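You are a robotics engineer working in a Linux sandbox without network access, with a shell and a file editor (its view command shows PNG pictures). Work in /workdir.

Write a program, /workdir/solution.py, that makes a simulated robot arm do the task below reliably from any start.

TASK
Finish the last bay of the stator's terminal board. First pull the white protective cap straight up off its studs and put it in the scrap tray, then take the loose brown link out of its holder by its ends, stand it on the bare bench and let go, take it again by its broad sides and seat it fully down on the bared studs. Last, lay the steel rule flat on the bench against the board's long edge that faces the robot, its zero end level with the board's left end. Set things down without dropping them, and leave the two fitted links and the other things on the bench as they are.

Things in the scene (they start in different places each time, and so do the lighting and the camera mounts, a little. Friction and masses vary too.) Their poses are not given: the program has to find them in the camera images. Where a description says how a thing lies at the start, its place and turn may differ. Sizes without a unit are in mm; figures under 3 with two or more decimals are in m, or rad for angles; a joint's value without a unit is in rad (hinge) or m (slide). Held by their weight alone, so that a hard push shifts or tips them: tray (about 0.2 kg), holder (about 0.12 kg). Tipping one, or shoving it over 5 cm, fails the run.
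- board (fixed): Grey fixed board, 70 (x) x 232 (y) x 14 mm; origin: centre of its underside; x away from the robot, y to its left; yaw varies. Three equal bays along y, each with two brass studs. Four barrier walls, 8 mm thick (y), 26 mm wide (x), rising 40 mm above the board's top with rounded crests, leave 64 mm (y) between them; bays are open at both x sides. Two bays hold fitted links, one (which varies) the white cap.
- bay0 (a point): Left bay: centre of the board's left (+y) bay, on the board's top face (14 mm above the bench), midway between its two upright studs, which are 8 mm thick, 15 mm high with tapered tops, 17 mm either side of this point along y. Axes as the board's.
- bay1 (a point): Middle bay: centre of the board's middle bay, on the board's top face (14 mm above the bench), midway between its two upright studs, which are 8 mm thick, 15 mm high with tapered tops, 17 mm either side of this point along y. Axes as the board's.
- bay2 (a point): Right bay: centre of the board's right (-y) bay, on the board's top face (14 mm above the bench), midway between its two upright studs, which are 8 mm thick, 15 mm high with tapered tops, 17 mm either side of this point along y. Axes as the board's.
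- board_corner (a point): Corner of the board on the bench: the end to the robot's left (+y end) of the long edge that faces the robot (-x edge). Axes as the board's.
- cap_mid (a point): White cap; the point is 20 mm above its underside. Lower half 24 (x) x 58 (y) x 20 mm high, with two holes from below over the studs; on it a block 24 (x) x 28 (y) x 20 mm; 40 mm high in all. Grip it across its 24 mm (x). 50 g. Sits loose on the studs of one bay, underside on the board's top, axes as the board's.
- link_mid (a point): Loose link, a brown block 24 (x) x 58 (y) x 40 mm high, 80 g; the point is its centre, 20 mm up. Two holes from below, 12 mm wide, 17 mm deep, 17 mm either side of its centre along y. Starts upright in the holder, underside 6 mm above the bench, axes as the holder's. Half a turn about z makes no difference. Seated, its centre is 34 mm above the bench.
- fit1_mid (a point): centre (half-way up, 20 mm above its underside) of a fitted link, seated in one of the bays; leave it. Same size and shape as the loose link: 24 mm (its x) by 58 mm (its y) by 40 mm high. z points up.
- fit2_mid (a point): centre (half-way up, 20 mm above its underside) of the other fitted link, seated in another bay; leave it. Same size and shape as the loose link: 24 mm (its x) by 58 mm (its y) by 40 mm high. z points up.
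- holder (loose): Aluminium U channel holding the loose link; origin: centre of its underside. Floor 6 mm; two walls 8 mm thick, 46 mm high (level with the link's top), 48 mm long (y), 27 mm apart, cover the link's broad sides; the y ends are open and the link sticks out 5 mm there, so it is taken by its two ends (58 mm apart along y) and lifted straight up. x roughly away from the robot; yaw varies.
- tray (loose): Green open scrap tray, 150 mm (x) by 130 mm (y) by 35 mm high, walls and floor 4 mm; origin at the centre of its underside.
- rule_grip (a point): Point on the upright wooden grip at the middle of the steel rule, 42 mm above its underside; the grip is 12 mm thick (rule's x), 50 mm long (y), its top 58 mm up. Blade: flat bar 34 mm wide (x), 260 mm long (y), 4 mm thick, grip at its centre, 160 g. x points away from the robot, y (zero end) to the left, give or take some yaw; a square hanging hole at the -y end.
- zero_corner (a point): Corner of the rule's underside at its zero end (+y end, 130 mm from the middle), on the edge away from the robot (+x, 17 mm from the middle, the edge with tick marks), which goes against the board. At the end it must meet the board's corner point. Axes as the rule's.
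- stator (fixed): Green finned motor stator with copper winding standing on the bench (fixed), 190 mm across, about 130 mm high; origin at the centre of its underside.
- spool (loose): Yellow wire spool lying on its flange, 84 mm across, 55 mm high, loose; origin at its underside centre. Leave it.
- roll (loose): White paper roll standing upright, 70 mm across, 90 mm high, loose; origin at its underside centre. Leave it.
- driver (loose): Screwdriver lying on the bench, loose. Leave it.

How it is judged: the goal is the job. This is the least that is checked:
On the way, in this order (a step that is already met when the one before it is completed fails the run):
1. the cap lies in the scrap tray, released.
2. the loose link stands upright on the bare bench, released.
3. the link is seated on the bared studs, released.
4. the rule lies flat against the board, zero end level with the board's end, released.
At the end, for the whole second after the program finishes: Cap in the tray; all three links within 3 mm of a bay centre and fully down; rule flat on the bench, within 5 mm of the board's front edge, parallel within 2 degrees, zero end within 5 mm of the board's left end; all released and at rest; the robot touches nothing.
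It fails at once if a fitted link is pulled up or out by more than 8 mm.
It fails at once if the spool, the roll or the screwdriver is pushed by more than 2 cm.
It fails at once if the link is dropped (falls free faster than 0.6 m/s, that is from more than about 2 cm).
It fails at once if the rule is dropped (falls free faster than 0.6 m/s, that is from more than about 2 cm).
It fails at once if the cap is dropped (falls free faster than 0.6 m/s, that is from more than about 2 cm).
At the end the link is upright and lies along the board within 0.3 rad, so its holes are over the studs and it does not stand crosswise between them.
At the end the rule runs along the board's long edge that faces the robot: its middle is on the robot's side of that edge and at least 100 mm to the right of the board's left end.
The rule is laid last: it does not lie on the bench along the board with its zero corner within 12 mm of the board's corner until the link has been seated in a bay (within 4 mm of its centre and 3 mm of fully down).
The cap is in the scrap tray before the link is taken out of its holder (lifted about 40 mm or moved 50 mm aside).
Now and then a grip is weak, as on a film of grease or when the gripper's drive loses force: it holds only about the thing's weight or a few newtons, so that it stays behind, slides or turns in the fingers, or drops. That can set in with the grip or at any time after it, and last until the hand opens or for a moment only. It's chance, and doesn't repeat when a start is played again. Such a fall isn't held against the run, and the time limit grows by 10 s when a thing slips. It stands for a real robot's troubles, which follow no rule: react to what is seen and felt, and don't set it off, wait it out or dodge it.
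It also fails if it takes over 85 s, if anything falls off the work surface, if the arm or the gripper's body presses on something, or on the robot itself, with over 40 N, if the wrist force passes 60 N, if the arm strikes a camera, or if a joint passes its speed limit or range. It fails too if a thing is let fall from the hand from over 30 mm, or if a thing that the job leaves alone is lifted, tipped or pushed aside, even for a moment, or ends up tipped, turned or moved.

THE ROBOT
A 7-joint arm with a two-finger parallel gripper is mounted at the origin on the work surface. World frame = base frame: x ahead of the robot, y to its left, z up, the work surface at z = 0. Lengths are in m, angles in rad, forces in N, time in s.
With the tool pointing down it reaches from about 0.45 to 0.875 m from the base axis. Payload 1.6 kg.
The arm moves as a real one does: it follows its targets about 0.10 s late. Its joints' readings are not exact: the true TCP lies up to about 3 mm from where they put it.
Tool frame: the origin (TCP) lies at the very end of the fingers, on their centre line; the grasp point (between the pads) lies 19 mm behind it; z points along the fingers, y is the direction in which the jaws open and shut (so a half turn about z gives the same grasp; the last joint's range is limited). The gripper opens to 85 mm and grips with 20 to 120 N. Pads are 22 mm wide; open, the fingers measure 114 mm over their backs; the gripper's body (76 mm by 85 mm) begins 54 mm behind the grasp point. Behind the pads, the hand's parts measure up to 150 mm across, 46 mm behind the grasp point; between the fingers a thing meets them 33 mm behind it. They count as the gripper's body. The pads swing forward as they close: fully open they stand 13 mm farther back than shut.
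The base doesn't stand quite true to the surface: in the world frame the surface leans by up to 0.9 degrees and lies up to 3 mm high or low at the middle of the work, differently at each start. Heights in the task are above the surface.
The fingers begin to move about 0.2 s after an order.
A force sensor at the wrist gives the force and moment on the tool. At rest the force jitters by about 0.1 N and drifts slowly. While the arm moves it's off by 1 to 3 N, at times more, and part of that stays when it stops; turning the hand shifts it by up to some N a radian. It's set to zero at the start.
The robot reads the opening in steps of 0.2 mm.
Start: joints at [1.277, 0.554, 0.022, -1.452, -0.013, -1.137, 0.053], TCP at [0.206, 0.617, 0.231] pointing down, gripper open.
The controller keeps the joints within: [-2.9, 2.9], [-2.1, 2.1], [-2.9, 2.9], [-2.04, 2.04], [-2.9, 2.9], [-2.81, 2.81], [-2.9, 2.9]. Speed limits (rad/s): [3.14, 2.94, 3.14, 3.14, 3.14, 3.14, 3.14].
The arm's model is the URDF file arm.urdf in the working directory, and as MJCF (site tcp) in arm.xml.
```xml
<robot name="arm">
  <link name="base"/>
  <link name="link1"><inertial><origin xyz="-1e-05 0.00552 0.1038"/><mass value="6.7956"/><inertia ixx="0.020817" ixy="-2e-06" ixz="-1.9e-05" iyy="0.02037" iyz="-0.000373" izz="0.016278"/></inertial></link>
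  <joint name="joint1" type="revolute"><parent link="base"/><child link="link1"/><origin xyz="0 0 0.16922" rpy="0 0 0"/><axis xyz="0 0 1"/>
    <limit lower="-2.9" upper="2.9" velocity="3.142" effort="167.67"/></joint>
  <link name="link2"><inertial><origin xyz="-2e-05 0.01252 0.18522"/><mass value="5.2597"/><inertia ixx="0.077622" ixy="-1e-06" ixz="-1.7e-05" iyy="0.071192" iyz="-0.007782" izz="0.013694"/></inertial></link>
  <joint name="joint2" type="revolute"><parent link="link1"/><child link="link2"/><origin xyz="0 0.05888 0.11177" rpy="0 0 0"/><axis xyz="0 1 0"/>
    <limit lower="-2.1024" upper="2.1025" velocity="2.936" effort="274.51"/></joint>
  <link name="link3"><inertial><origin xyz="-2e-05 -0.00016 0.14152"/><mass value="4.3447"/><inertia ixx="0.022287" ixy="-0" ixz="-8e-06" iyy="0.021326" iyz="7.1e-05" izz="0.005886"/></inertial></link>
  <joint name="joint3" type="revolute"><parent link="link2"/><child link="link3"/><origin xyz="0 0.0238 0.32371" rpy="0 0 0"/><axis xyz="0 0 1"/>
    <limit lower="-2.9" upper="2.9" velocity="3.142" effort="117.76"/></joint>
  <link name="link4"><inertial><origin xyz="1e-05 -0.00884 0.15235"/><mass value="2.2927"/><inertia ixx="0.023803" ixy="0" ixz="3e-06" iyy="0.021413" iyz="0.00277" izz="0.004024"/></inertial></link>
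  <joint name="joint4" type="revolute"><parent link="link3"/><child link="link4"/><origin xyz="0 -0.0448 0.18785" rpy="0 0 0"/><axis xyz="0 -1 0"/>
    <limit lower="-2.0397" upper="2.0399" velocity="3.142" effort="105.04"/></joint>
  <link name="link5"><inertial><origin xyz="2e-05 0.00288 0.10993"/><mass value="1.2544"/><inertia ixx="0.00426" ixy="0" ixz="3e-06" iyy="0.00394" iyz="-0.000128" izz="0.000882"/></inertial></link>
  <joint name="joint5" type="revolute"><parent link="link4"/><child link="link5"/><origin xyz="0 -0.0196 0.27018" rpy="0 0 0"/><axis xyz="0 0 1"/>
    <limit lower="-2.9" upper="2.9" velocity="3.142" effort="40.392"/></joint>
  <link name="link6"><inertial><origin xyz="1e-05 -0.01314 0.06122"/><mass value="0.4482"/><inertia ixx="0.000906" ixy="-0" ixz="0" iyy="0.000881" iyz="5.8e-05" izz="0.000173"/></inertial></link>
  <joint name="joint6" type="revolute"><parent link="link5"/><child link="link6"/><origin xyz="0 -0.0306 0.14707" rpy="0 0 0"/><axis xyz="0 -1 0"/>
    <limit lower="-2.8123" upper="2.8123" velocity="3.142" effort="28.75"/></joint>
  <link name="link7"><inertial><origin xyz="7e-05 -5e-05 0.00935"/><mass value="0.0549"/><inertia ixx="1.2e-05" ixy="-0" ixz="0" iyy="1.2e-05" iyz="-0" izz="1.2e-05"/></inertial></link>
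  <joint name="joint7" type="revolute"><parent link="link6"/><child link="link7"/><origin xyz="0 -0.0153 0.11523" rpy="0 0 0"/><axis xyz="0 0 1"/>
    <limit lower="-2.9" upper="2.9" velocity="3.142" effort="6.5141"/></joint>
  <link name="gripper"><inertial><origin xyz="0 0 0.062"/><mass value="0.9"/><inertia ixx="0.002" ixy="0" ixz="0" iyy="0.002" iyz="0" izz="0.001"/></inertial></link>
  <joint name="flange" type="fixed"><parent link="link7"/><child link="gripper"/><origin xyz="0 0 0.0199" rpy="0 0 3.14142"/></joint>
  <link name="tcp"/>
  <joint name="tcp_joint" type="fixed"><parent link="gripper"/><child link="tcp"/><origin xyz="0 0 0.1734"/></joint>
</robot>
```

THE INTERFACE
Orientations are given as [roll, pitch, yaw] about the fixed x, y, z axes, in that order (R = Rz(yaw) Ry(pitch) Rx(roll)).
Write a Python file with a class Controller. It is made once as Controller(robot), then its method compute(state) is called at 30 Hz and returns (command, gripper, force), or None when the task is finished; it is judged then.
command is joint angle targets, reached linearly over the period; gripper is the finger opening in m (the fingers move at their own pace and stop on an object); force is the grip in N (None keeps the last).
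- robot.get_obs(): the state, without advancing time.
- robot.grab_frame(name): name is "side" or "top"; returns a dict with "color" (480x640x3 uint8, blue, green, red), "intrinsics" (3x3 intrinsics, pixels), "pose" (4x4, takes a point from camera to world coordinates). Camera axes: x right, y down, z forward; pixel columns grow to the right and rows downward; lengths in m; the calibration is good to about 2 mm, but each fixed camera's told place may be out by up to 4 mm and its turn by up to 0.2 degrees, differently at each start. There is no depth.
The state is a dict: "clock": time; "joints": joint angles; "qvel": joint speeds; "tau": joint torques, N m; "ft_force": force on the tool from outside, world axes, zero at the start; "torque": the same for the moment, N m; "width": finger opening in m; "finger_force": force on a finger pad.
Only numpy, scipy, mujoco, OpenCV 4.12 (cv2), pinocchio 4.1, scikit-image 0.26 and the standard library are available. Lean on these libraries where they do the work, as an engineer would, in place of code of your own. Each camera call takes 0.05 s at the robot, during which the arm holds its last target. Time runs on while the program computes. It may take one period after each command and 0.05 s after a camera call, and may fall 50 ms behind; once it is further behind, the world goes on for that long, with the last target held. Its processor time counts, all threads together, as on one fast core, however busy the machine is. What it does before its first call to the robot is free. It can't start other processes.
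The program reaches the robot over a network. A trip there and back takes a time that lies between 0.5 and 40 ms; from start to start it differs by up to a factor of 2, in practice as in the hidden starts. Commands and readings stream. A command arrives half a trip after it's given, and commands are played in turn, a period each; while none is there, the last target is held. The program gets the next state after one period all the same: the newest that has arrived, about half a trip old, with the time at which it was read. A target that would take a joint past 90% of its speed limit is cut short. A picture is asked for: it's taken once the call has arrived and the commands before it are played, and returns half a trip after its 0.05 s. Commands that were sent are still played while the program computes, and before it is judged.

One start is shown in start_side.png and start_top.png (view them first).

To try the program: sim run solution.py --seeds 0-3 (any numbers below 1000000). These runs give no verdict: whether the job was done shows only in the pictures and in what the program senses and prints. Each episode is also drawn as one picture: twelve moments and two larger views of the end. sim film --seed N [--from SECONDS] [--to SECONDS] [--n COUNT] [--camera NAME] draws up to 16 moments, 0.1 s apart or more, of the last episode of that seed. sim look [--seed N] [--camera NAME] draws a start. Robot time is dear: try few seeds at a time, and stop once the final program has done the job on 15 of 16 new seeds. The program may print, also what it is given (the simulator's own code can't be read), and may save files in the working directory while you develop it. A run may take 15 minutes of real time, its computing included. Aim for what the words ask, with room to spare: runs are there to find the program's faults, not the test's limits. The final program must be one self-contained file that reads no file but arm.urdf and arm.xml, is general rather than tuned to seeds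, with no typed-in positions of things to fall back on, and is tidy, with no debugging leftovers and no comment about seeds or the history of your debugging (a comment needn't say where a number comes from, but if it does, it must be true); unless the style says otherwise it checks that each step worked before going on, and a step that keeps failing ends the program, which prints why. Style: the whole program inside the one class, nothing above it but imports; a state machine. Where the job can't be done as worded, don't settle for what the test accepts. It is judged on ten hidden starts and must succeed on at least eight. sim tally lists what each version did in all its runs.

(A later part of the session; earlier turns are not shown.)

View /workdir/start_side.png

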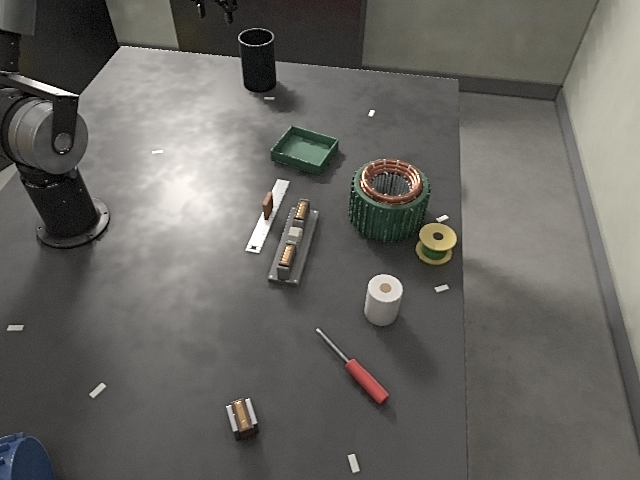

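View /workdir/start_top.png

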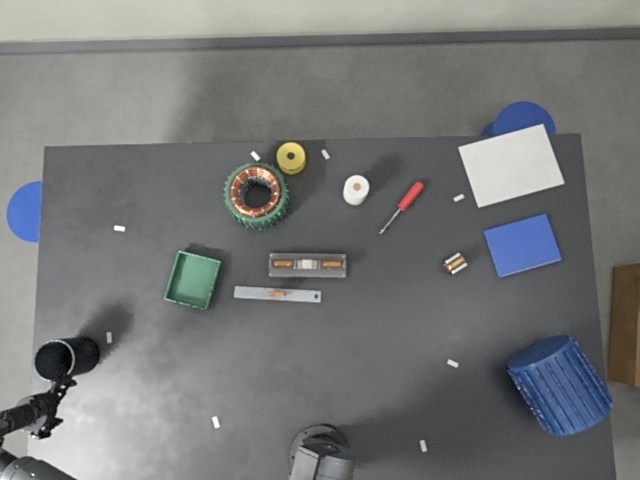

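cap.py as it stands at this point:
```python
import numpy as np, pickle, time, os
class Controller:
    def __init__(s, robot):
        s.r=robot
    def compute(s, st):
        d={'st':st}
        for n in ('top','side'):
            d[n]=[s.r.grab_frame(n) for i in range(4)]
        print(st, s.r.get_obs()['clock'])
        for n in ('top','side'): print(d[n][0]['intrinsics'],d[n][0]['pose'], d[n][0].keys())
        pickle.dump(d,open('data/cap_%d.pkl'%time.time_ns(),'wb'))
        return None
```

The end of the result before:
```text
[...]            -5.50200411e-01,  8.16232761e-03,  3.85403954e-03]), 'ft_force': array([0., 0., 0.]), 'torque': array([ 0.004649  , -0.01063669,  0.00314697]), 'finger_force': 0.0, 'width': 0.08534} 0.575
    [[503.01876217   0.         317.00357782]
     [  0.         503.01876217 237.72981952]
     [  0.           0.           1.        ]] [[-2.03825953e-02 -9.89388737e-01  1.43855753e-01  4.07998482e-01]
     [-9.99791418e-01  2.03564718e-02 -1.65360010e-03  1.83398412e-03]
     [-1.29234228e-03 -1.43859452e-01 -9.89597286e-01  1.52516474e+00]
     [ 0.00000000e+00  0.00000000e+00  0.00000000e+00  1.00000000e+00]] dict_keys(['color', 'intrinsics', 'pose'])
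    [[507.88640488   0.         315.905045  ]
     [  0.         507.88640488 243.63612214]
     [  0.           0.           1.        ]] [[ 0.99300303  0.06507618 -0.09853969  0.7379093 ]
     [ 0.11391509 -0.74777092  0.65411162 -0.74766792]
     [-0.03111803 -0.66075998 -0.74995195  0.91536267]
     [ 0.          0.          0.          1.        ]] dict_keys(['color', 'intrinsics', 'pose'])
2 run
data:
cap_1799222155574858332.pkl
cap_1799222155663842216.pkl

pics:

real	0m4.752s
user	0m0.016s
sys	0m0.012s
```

```bash
cd /workdir; sed -i 's/^        print(st.*$//; s/^        for n in (.top.,.side.): print.*$/        print(d["top"][0]["pose"][0,3])/' cap.py; rm data/*; for s in 0 1 2 3 4 5 6 7 8 9 10 11; do sim run cap.py --seeds $s >/dev/null; mv data/cap_*.pkl data/s$s.pkl; done; cat > v.py <<'E'
import pickle,cv2,numpy as np
for n in('top','side'):
    ims=[pickle.load(open(f'data/s{i}.pkl','rb'))[n][0]['color'] for i in range(12)]
    cv2.imwrite(f'/tmp/{n}.png',np.vstack([np.hstack(ims[i*3:i*3+3]) for i in range(4)]))
d=pickle.load(open(f'data/s0.pkl','rb'))
a=np.array([f['color'] for f in d['top']]).astype(float);print(a.std(0,ddof=1).mean())
E
python v.py
```

View /tmp/top.png

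View /tmp/side.png

```text
1.6894601505799165
```

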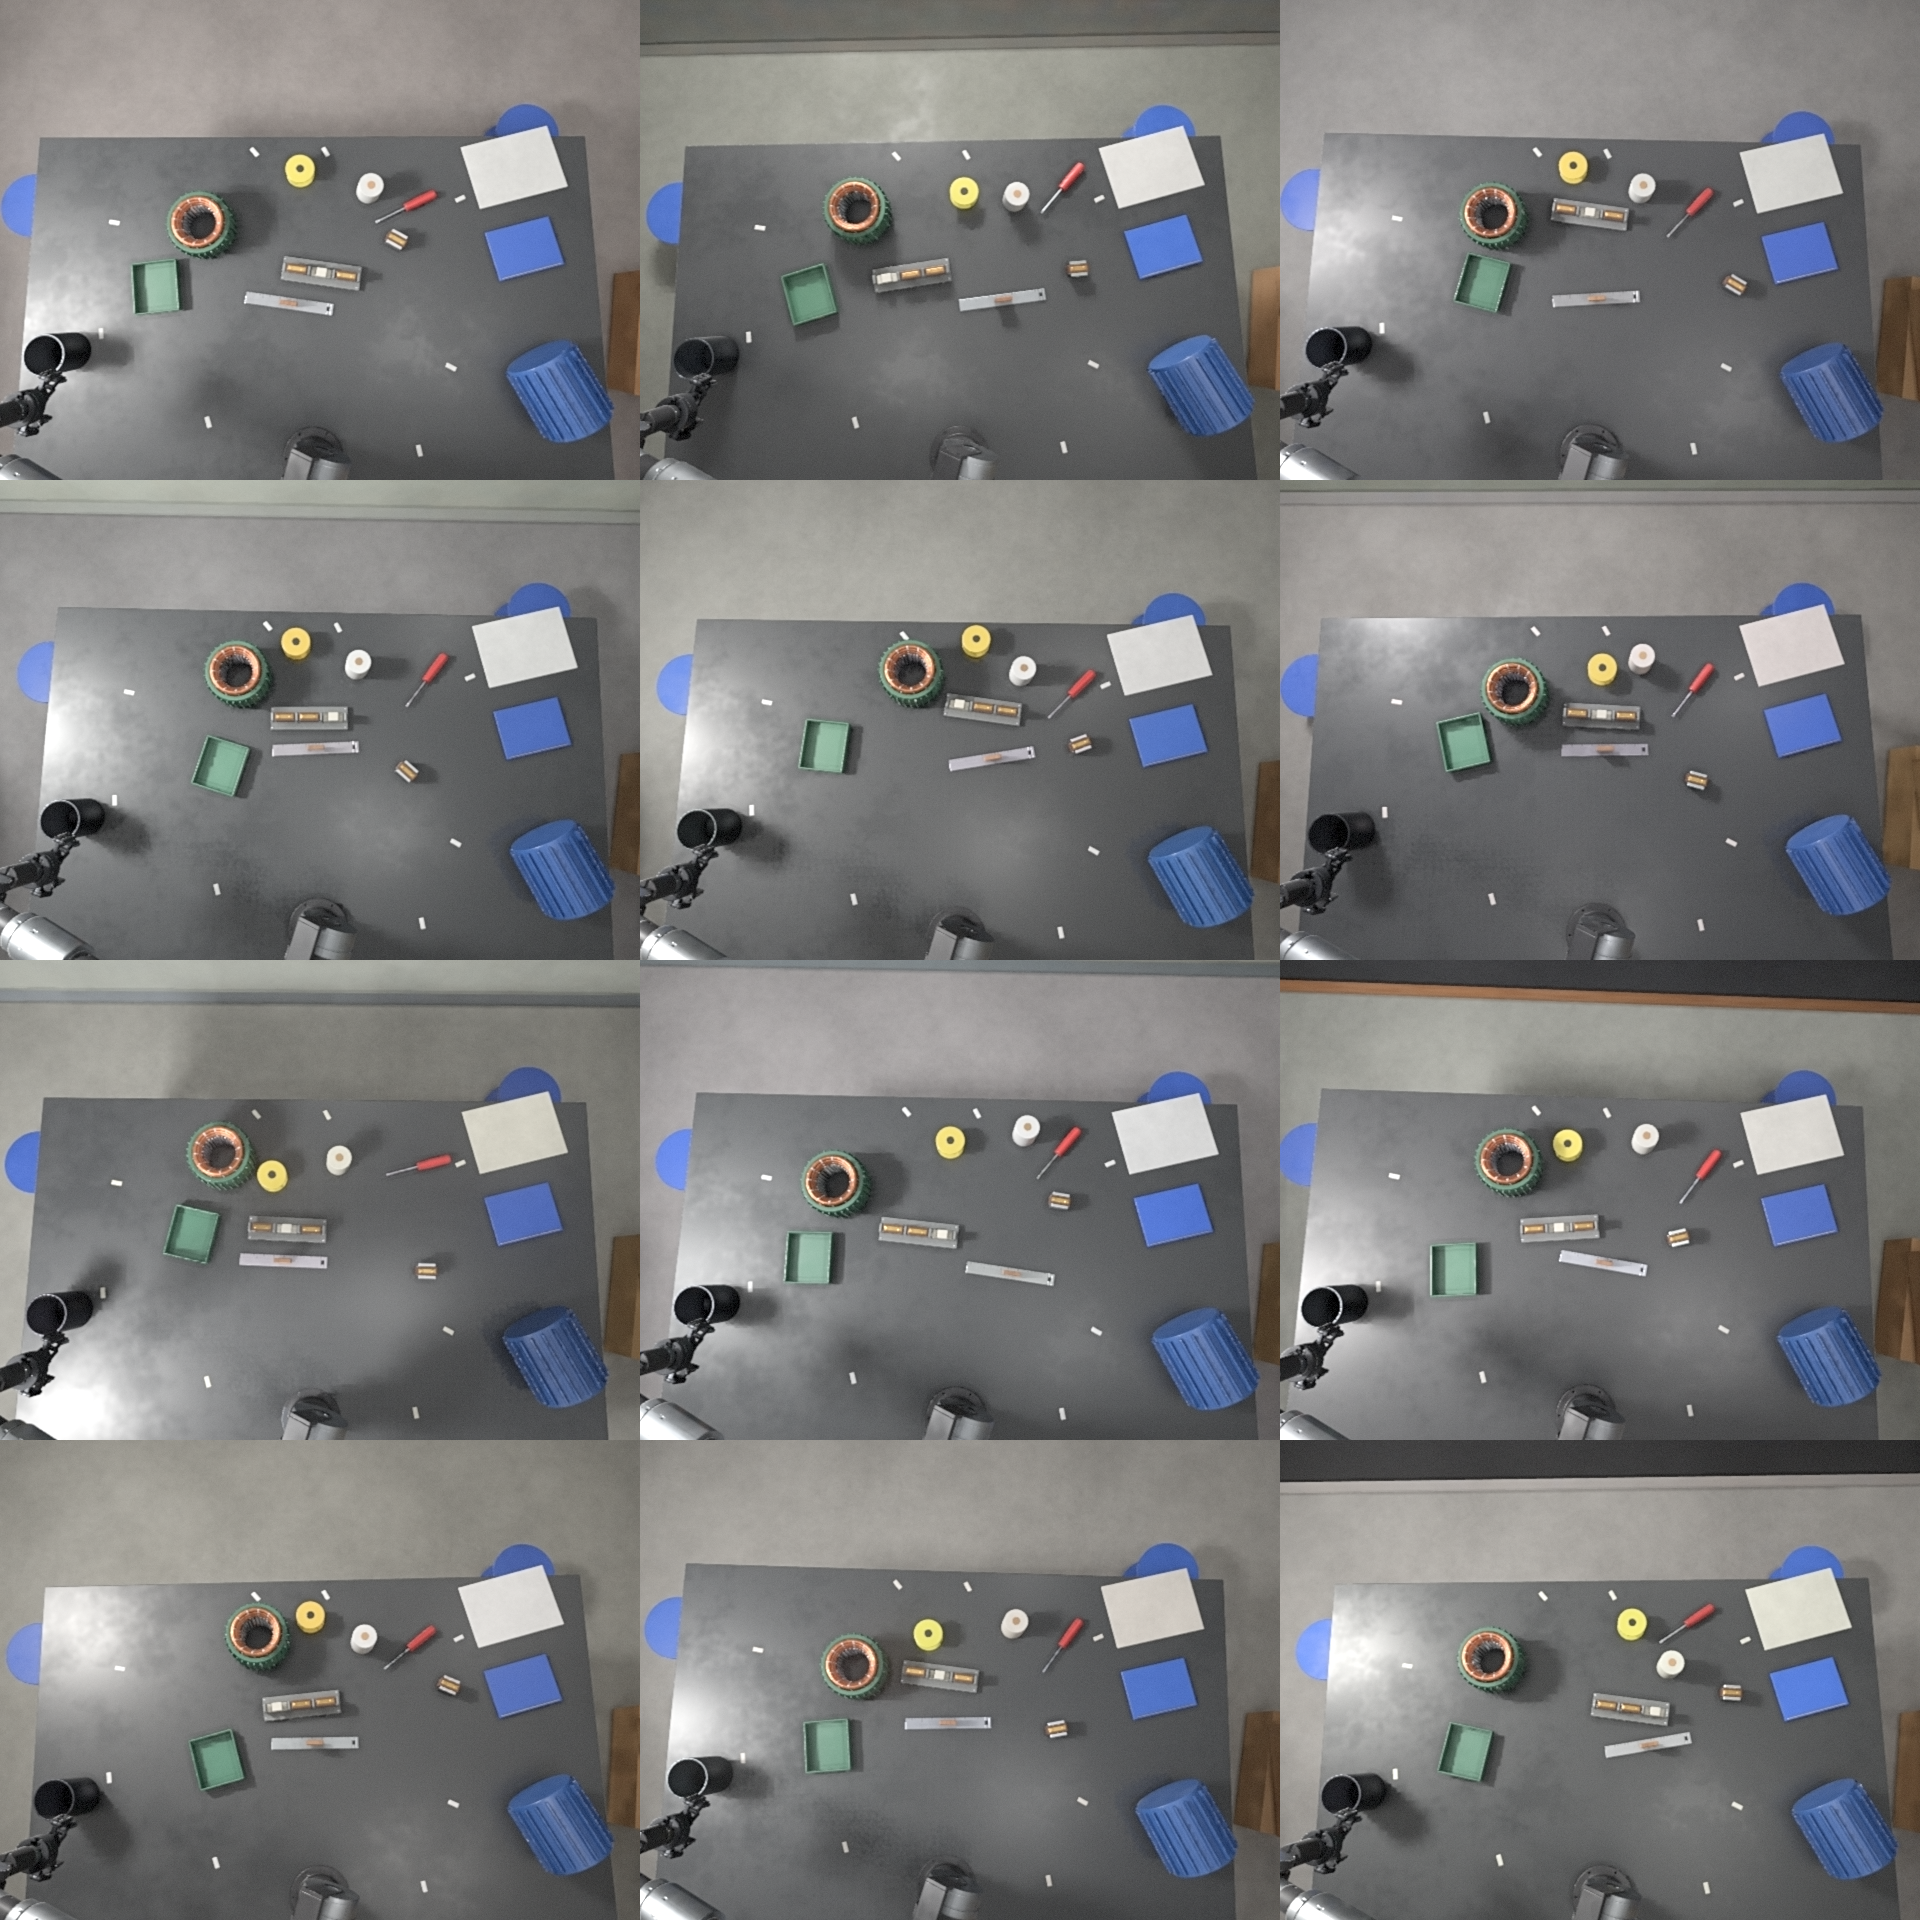

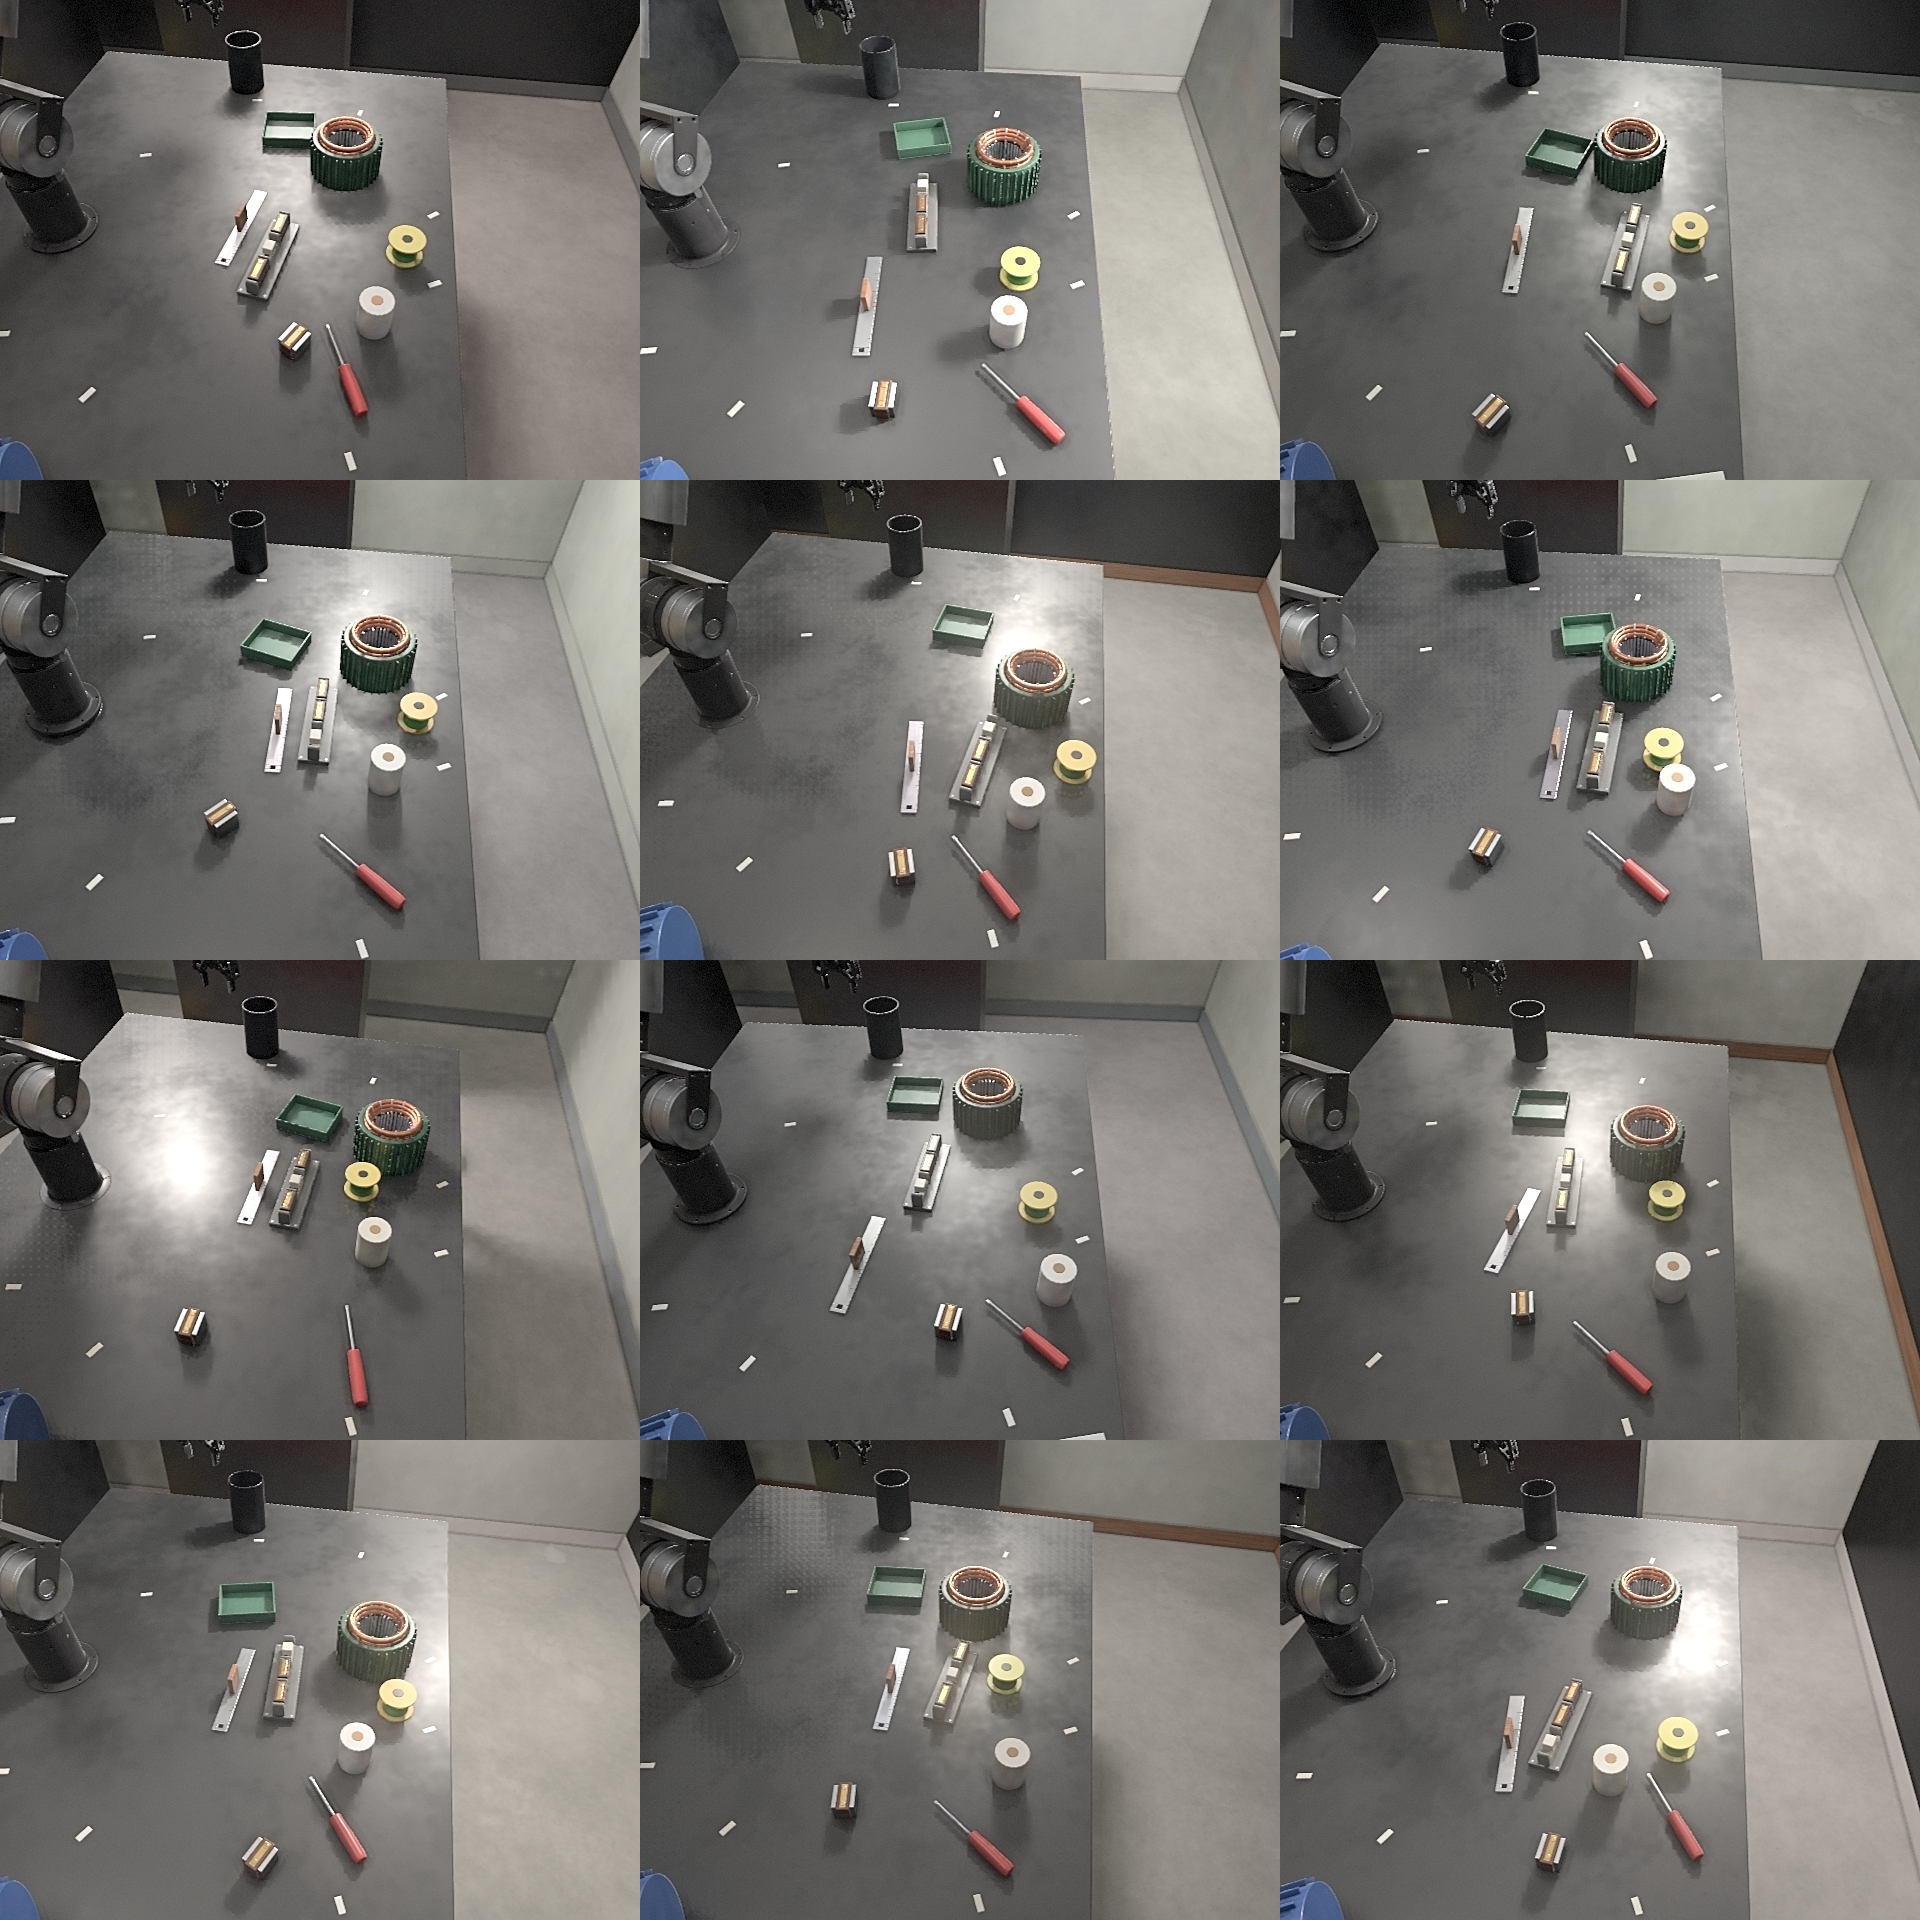

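```bash
cd /workdir; cat > v.py <<'E'
import pickle,cv2,numpy as np
def L(i,n): return np.mean([f['color'] for f in pickle.load(open(f'data/s{i}.pkl','rb'))[n]],0).astype(np.uint8)
def crop(im,x,y,w,h,k): return cv2.resize(im[y:y+h,x:x+w],None,fx=k,fy=k,interpolation=cv2.INTER_CUBIC)
cv2.imwrite('/tmp/a.png',np.vstack([crop(L(0,'top'),230,220,200,105,8),crop(L(6,'top'),230,235,220,105,8)[:,:1600]]))
cv2.imwrite('/tmp/b.png',np.hstack([crop(L(0,'side'),205,180,115,190,7),crop(L(10,'side'),180,195,170,190,7)]))
E
python v.py
```

View /tmp/a.png

View /tmp/b.png

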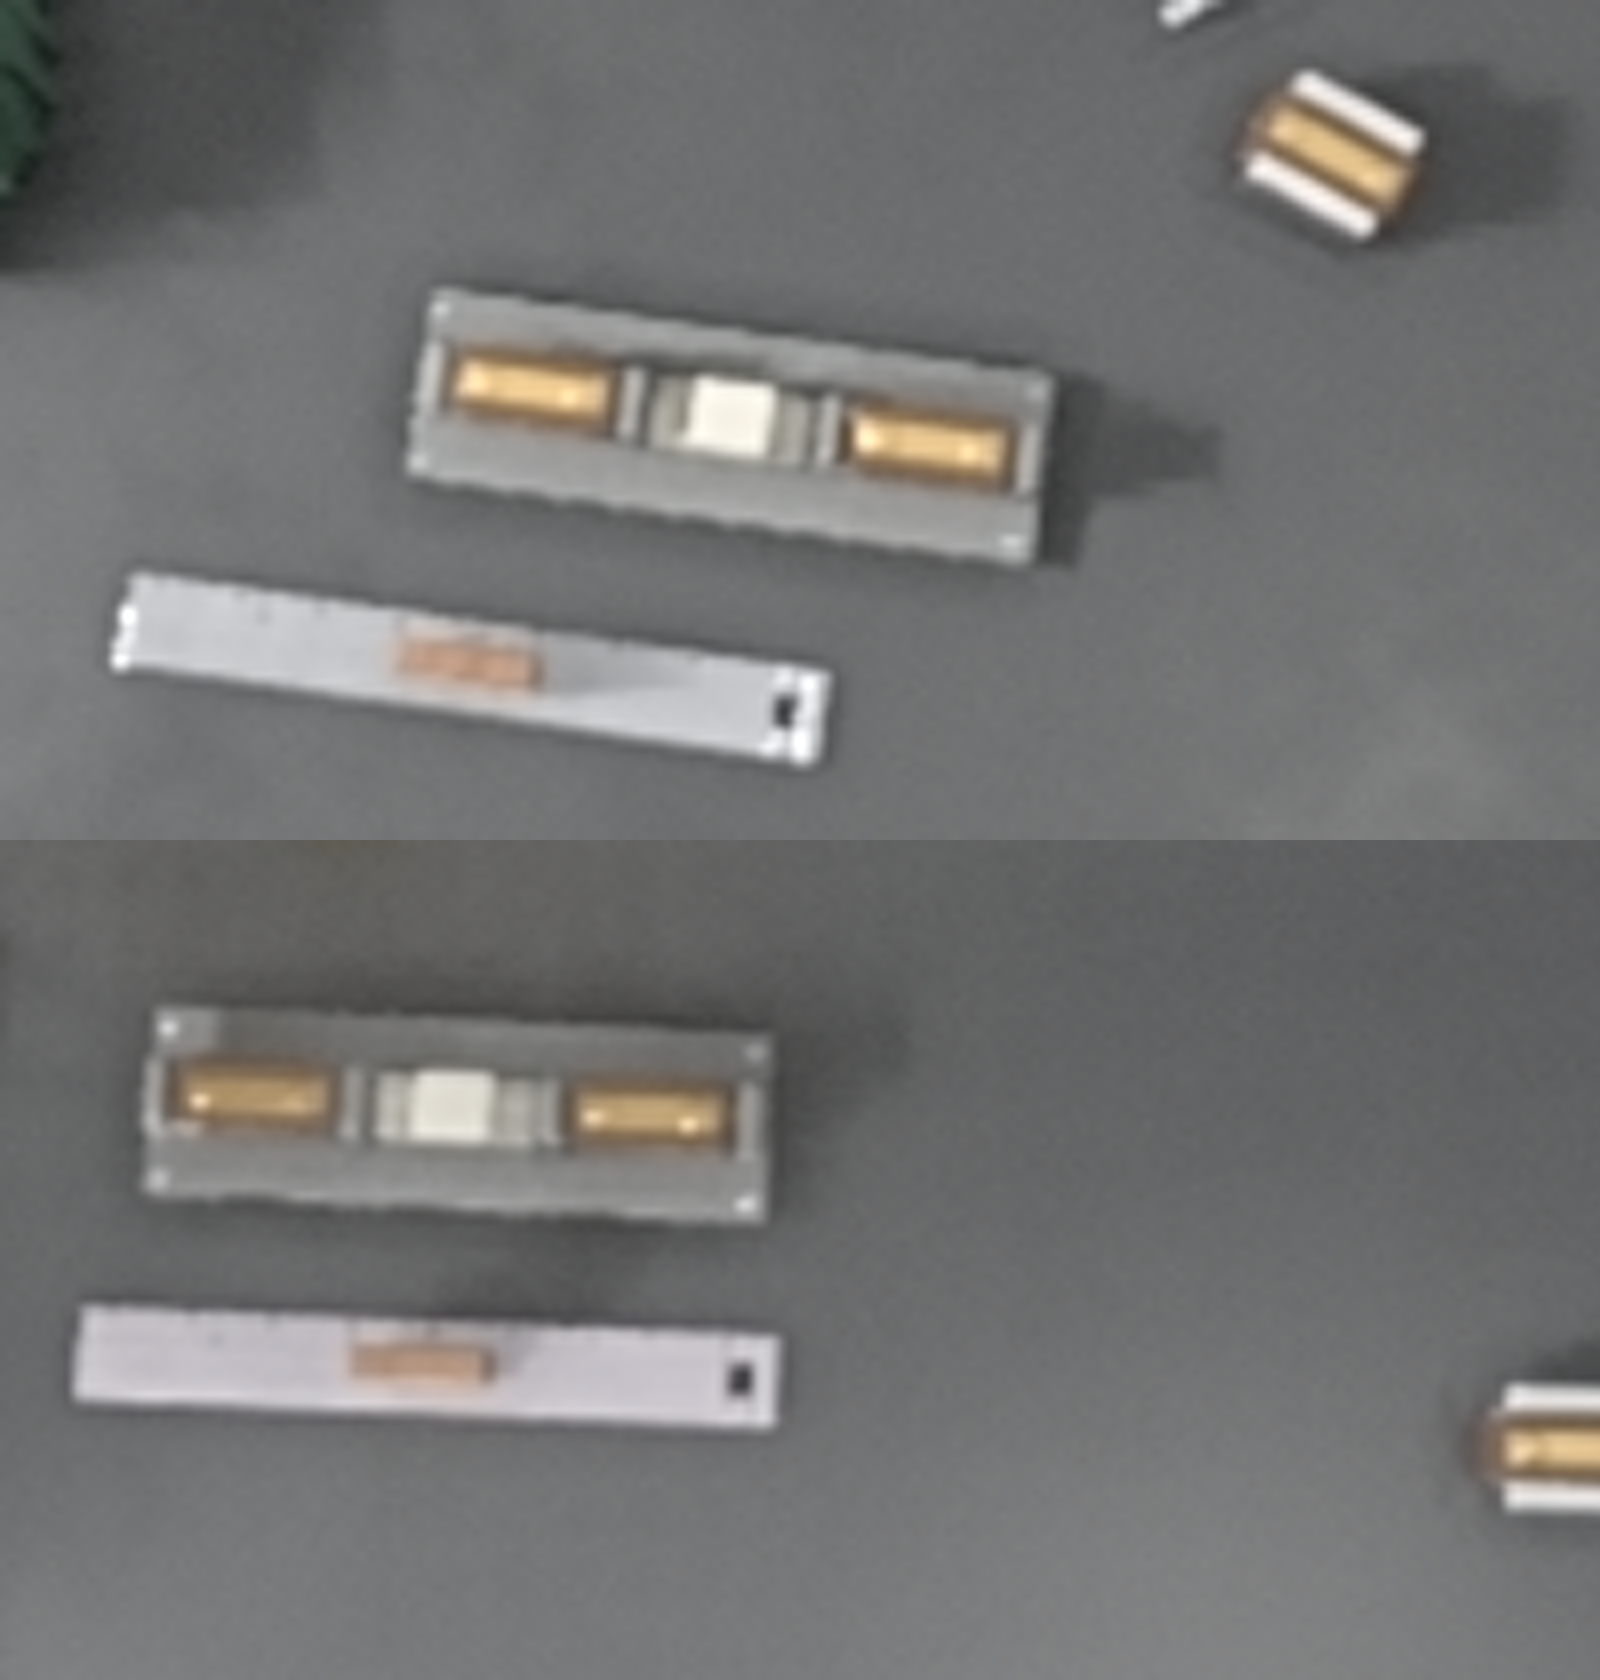

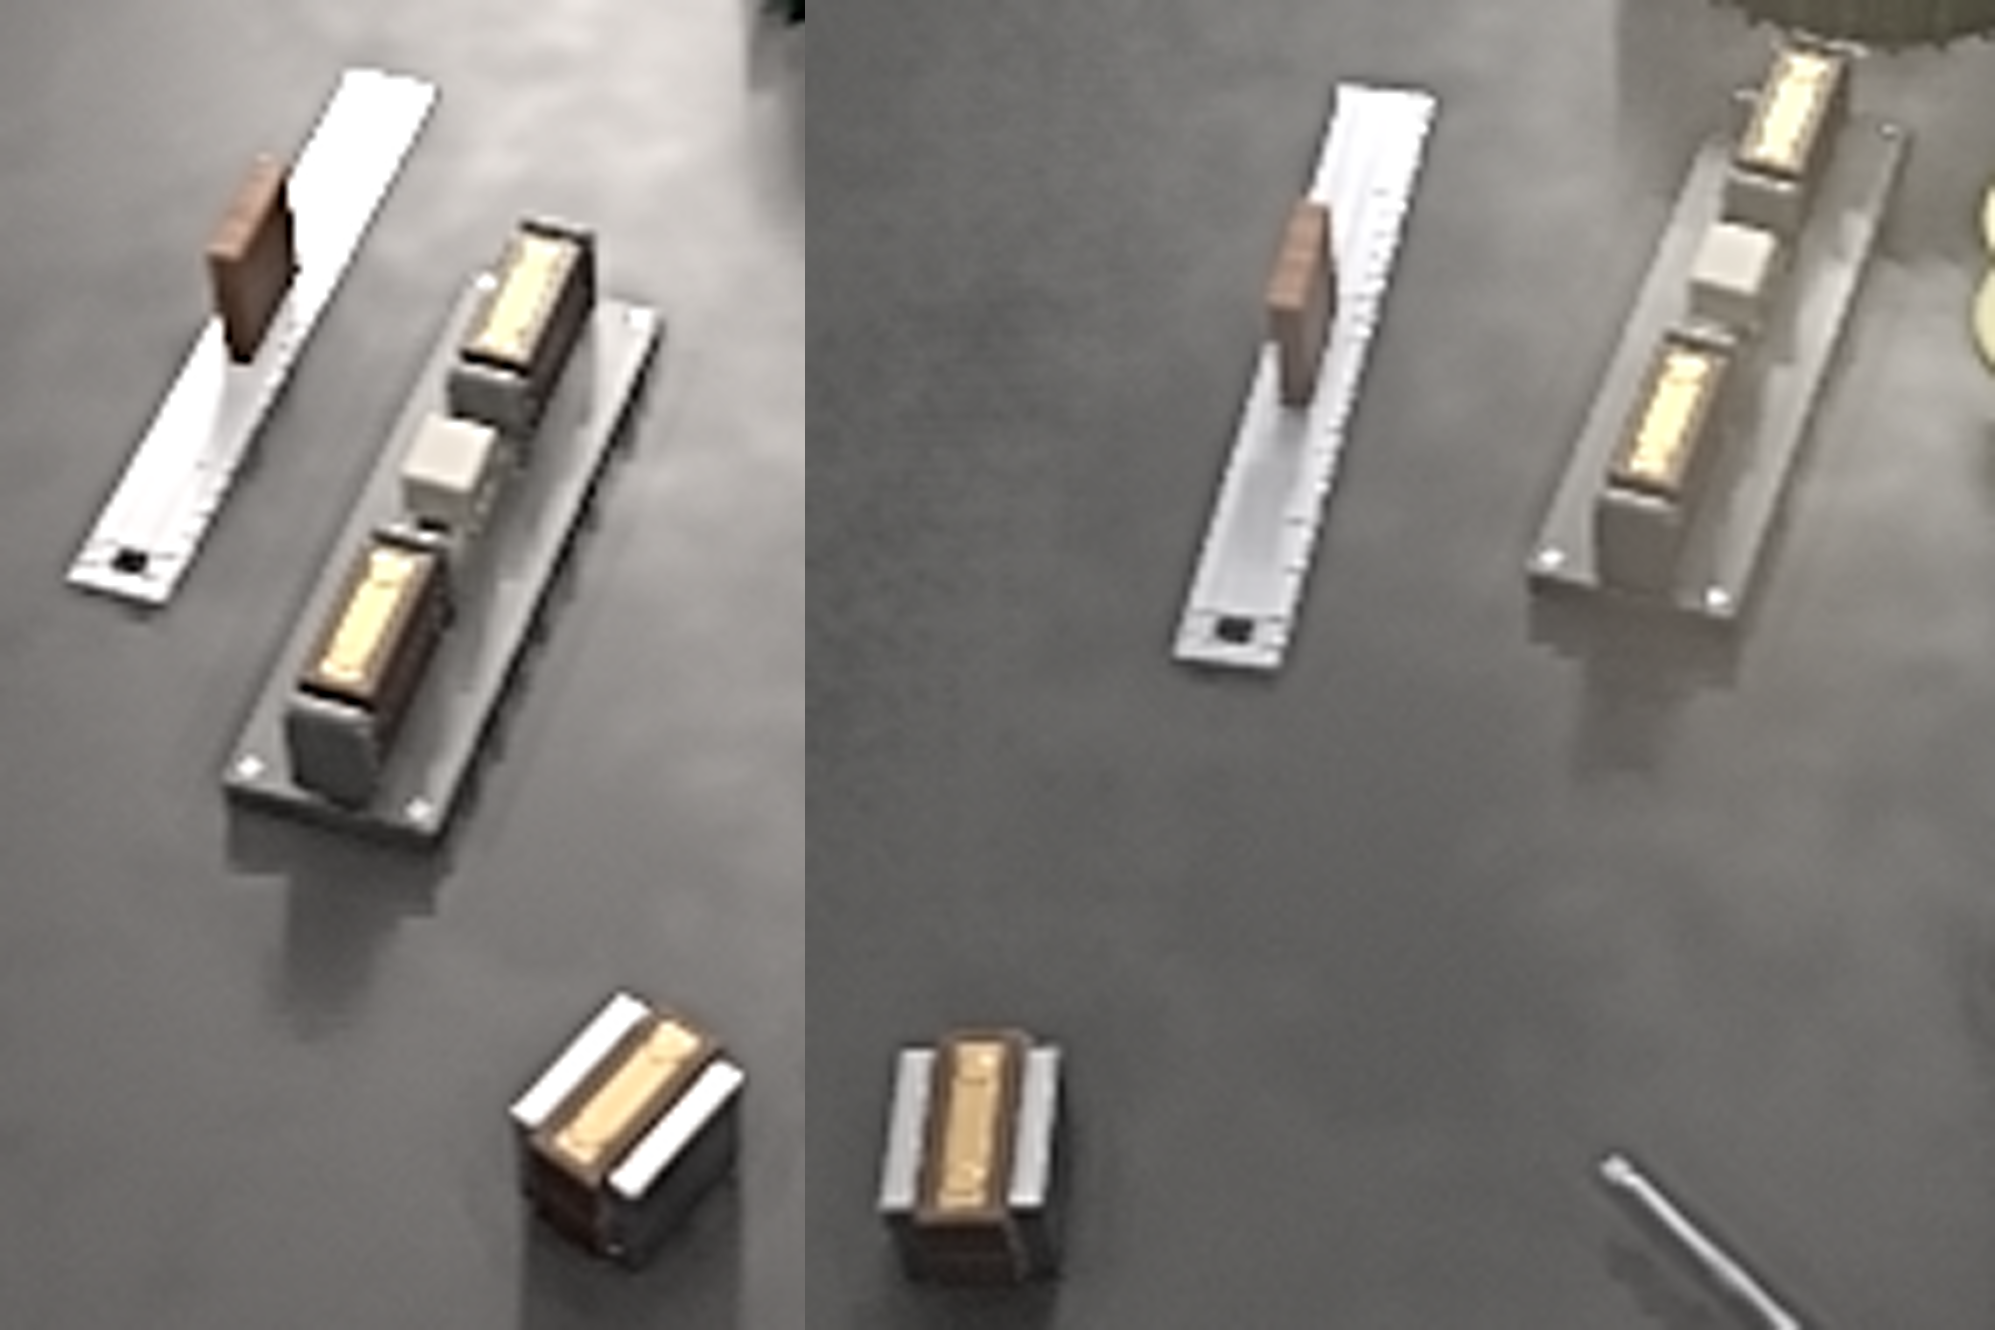

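```bash
cd /workdir; cat > common.py <<'E'
import pickle,cv2,numpy as np
def load(i,n='top'):
    fs=pickle.load(open(f'data/s{i}.pkl','rb'))[n]
    return dict(color=np.mean([f['color'] for f in fs],0).astype(np.float32),intrinsics=fs[0]['intrinsics'],pose=fs[0]['pose'],raw=fs)
def ortho(f,z,x1=1.0,y1=.6,W=800,H=430,s=.0015,img=None):
    P=f['intrinsics']@np.linalg.inv(f['pose'])[:3]
    M=P@np.array([[0,-s,x1],[-s,0,y1],[0,0,z],[0,0,1]])
    return cv2.warpPerspective(f['color'] if img is None else img,M,(W,H),flags=cv2.INTER_LINEAR|cv2.WARP_INVERSE_MAP)
E
cat > v.py <<'E'
from common import *
rows=[]
for i in range(12):
    f=load(i); o=ortho(f,.05)
    med=np.median(o.reshape(-1,3),0); print(i,med)
    o=o/med*100
    lab=cv2.cvtColor(np.clip(o/255,0,1.5).astype(np.float32),cv2.COLOR_BGR2HSV)
    b,g,r=cv2.split(o)
    m=((r-b>45)&(r>140)).astype(np.uint8)
    n,l,st,c=cv2.connectedComponentsWithStats(m)
    for k in range(1,n):
        if st[k,4]>60: print('   ',np.round([1-c[k,1]*.0015,.6-c[k,0]*.0015],3),st[k,4],np.round(np.median(o[l==k],0)),np.round(np.median(lab[l==k],0),2))
    rows.append(o)
# straightness of the far bench edge
for i in (0,1,2,7):
    g=load(i)['color'].mean(2); xs=np.arange(70,450,20); ys=[]
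    for x in xs:
        p=g[120:160,x-8:x+9].mean(1); d=-np.diff(p); k=d.argmax(); w=np.clip(d[k-2:k+3],0,None); ys.append((w*np.arange(k-2,k+3)).sum()/w.sum())
    print(np.round(ys-np.polyval(np.polyfit(xs,ys,1),xs),1))
import mujoco
m=mujoco.MjModel.from_xml_path('arm.xml');d=mujoco.MjData(m);d.qpos[:]=[1.277,0.554,0.022,-1.452,-0.013,-1.137,0.053];mujoco.mj_kinematics(m,d);print(d.site_xpos,d.site_xmat.reshape(3,3))
E
python v.py
```

```text
0 [113.337036 112.9375   111.40039 ]
    [0.83  0.039] 3010 [117. 209. 225.] [50.87  0.46  0.88]
    [ 0.785 -0.172] 117 [134. 159. 189.] [27.33  0.29  0.74]
    [ 0.738 -0.315] 933 [ 86.  86. 187.] [0.4  0.55 0.73]
    [0.685 0.342] 3432 [115. 140. 188.] [19.3   0.39  0.74]
    [ 0.622 -0.244] 322 [116. 155. 184.] [34.56  0.39  0.72]
    [0.538 0.049] 370 [122. 165. 195.] [34.49  0.39  0.76]
    [ 0.517 -0.094] 359 [119. 161. 192.] [34.78  0.39  0.75]
    [0.439 0.072] 136 [120. 139. 171.] [22.13  0.3   0.67]
1 [109.1709   109.725586 107.82178 ]
    [ 0.807 -0.349] 972 [111. 112. 204.] [0.42 0.4  0.8 ]
    [ 0.761 -0.023] 2863 [128. 219. 232.] [52.28  0.44  0.91]
    [0.724 0.312] 2870 [112. 136. 183.] [19.85  0.39  0.72]
    [ 0.754 -0.183] 119 [139. 164. 196.] [26.33  0.28  0.77]
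    [0.53  0.068] 394 [117. 157. 193.] [31.24  0.37  0.76]
    [ 0.526 -0.353] 285 [102. 139. 173.] [30.79  0.41  0.68]
    [0.52  0.139] 392 [118. 157. 193.] [31.06  0.36  0.76]
    [ 0.44  -0.132] 109 [109. 126. 159.] [20.14  0.32  0.62]
2 [107.39783 106.31152 105.06055]
    [0.843 0.065] 3028 [119. 210. 237.] [45.95  0.48  0.93]
    [ 0.792 -0.149] 107 [130. 157. 185.] [29.92  0.29  0.72]
    [ 0.745 -0.319] 938 [ 88.  89. 186.] [0.42 0.54 0.73]
    [0.705 0.305] 2868 [117. 140. 187.] [18.86  0.37  0.73]
    [0.716 0.084] 408 [119. 158. 192.] [31.98  0.4   0.75]
    [ 0.698 -0.06 ] 375 [112. 152. 186.] [32.34  0.41  0.73]
    [ 0.495 -0.421] 318 [113. 153. 186.] [32.62  0.4   0.73]
    [ 0.45  -0.013] 190 [127. 150. 181.] [24.6   0.31  0.71]
3 [114.7334   114.005005 112.17432 ]
    [0.835 0.085] 2782 [110. 192. 221.] [43.99  0.49  0.87]
    [0.754 0.261] 2964 [115. 139. 185.] [20.13  0.38  0.73]
    [ 0.768 -0.334] 904 [ 85.  87. 184.] [0.82 0.56 0.72]
    [0.61  0.041] 312 [108. 147. 177.] [34.13  0.4   0.69]
    [0.609 0.112] 327 [110. 146. 175.] [33.53  0.39  0.69]
    [ 0.456 -0.251] 259 [105. 142. 170.] [34.06  0.39  0.67]
4 [113.586426 113.67981  112.41016 ]
    [ 0.871 -0.043] 2882 [108. 191. 216.] [46.2   0.49  0.85]
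    [0.788 0.15 ] 2597 [110. 133. 175.] [20.74  0.37  0.69]
    [ 0.743 -0.361] 899 [ 84.  85. 180.] [0.47 0.56 0.71]
    [ 0.666 -0.066] 300 [106. 145. 174.] [33.99  0.4   0.68]
    [ 0.657 -0.137] 286 [108. 147. 176.] [34.27  0.39  0.69]
    [ 0.559 -0.352] 253 [105. 143. 171.] [33.96  0.39  0.67]
    [ 0.516 -0.095] 84 [127. 144. 175.] [21.46  0.28  0.69]
5 [106.3313   104.512695 103.16235 ]
    [ 0.804 -0.148] 151 [143. 171. 201.] [29.96  0.28  0.79]
    [ 0.764 -0.025] 2911 [120. 209. 237.] [45.38  0.48  0.93]
    [0.71 0.24] 2622 [118. 144. 188.] [22.15  0.37  0.74]
    [ 0.735 -0.32 ] 943 [101. 102. 201.] [0.62 0.5  0.79]
    [0.633 0.05 ] 379 [110. 152. 183.] [34.02  0.4   0.72]
    [ 0.623 -0.093] 363 [112. 155. 187.] [34.36  0.4   0.73]
    [ 0.526 -0.031] 121 [124. 143. 175.] [22.    0.29  0.68]
    [ 0.431 -0.293] 318 [110. 154. 185.] [34.66  0.4   0.73]
6 [106.259766 106.27734  104.74927 ]
    [0.774 0.29 ] 3815 [110. 135. 181.] [19.95  0.39  0.71]
    [ 0.754 -0.077] 107 [127. 156. 180.] [33.01  0.29  0.7 ]
    [ 0.741 -0.357] 997 [ 90.  91. 186.] [0.32 0.51 0.73]
    [0.696 0.121] 2829 [117. 206. 228.] [48.    0.47  0.89]
    [0.545 0.149] 263 [101. 136. 163.] [33.41  0.37  0.64]
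    [0.539 0.004] 286 [111. 148. 175.] [34.19  0.37  0.69]
    [0.448 0.085] 96 [122. 140. 171.] [22.02  0.28  0.67]
    [ 0.422 -0.331] 308 [122. 160. 189.] [34.34  0.36  0.74]
7 [110.125   109.00635 106.75   ]
    [ 0.847 -0.192] 66 [121. 148. 171.] [31.78  0.29  0.67]
    [ 0.805 -0.311] 980 [ 89.  90. 198.] [0.57 0.57 0.77]
    [0.794 0.039] 2985 [118. 208. 230.] [48.55  0.47  0.9 ]
    [0.676 0.384] 2703 [120. 144. 188.] [21.02  0.36  0.74]
    [ 0.625 -0.287] 299 [109. 150. 179.] [35.08  0.39  0.7 ]
    [0.53  0.197] 394 [119. 161. 191.] [35.11  0.38  0.75]
    [0.524 0.126] 358 [116. 157. 188.] [34.49  0.4   0.74]
8 [113.41211  113.625    112.678345]
    [0.781 0.072] 2665 [116. 199. 212.] [51.21  0.46  0.83]
    [ 0.816 -0.163] 84 [122. 147. 175.] [28.43  0.3   0.69]
    [0.741 0.25 ] 2657 [110. 130. 175.] [18.65  0.36  0.68]
    [ 0.735 -0.349] 961 [ 90.  89. 194.] [359.79   0.56   0.76]
    [0.54  0.019] 318 [108. 147. 176.] [33.79  0.4   0.69]
    [0.528 0.163] 343 [115. 156. 187.] [33.92  0.39  0.73]
    [ 0.513 -0.26 ] 301 [110. 149. 178.] [34.34  0.39  0.7 ]
9 [108.44763  110.132324 107.58594 ]
    [0.822 0.011] 2805 [114. 194. 228.] [41.92  0.49  0.9 ]
    [0.781 0.174] 2895 [114. 137. 183.] [19.93  0.38  0.72]
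    [ 0.75  -0.321] 839 [ 83.  83. 177.] [359.67   0.55   0.69]
    [ 0.757 -0.151] 93 [134. 158. 187.] [26.48  0.28  0.73]
    [ 0.603 -0.397] 281 [104. 140. 171.] [32.25  0.4   0.67]
    [ 0.563 -0.026] 308 [103. 140. 172.] [31.74  0.4   0.67]
    [0.557 0.046] 316 [ 99. 137. 168.] [31.94  0.4   0.66]
    [0.444 0.007] 112 [123. 142. 173.] [22.15  0.29  0.68]
10 [108.464355 108.29004  107.01172 ]
    [ 0.752 -0.348] 857 [ 86.  86. 183.] [0.38 0.55 0.72]
    [ 0.783 -0.185] 75 [118. 142. 168.] [28.61  0.3   0.66]
    [0.734 0.078] 2780 [119. 214. 223.] [55.04  0.45  0.87]
    [0.643 0.304] 3118 [112. 134. 181.] [18.74  0.38  0.71]
    [0.622 0.113] 360 [118. 159. 189.] [33.51  0.39  0.74]
    [ 0.606 -0.03 ] 348 [117. 157. 188.] [33.9   0.39  0.74]
    [0.473 0.011] 80 [123. 139. 170.] [20.16  0.28  0.67]
    [ 0.463 -0.308] 316 [117. 157. 187.] [33.97  0.39  0.73]
11 [111.68359 112.44861 110.74805]
    [ 0.815 -0.3  ] 830 [ 87.  88. 177.] [0.41 0.53 0.7 ]
    [ 0.787 -0.095] 2943 [118. 212. 222.] [54.4   0.45  0.87]
    [0.696 0.34 ] 3070 [118. 141. 189.] [19.35  0.38  0.74]
    [ 0.668 -0.214] 127 [134. 161. 189.] [30.18  0.29  0.74]
    [ 0.577 -0.385] 275 [ 99. 138. 167.] [33.83  0.4   0.66]
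    [ 0.543 -0.016] 315 [107. 149. 179.] [33.92  0.4   0.7 ]
    [ 0.533 -0.088] 298 [107. 149. 179.] [34.35  0.41  0.7 ]
    [ 0.425 -0.141] 115 [111. 131. 161.] [24.19  0.31  0.63]
[-1.  -1.1 -1.1 -1.2 -1.3 -1.5 -1.5 -1.6 -1.7 17.  -2.  -2.1 -2.1 16.5
 -2.4 -3.  -3.2 -3.2 -3.3]
[-0.2 -0.3 -0.1 -0.1 -0.1  0.   0.2  0.2  0.5  0.3  0.   0.2 -0.1 -0.1
 -0.1 -0.2 -0.1 -0.1 -0.1]
[-0.2 -0.1 -0.  -0.   0.1 -0.   0.2  0.1  0.2  0.   0.1  0.  -0.   0.1
 -0.1  0.1 -0.1 -0.  -0.2]
[-0.1 -0.  -0.2  0.1 -0.1  0.1  0.   0.1  0.  -0.   0.1 -0.   0.1 -0.1
  0.  -0.1 -0.   0.  -0.1]
[[0.20579435 0.61612884 0.23091145]] [[ 3.16876219e-01  9.48466892e-01 -1.29979832e-04]
 [ 9.48466071e-01 -3.16876120e-01 -1.27955695e-03]
 [-1.25480491e-03  2.82179709e-04 -9.99999173e-01]]
```

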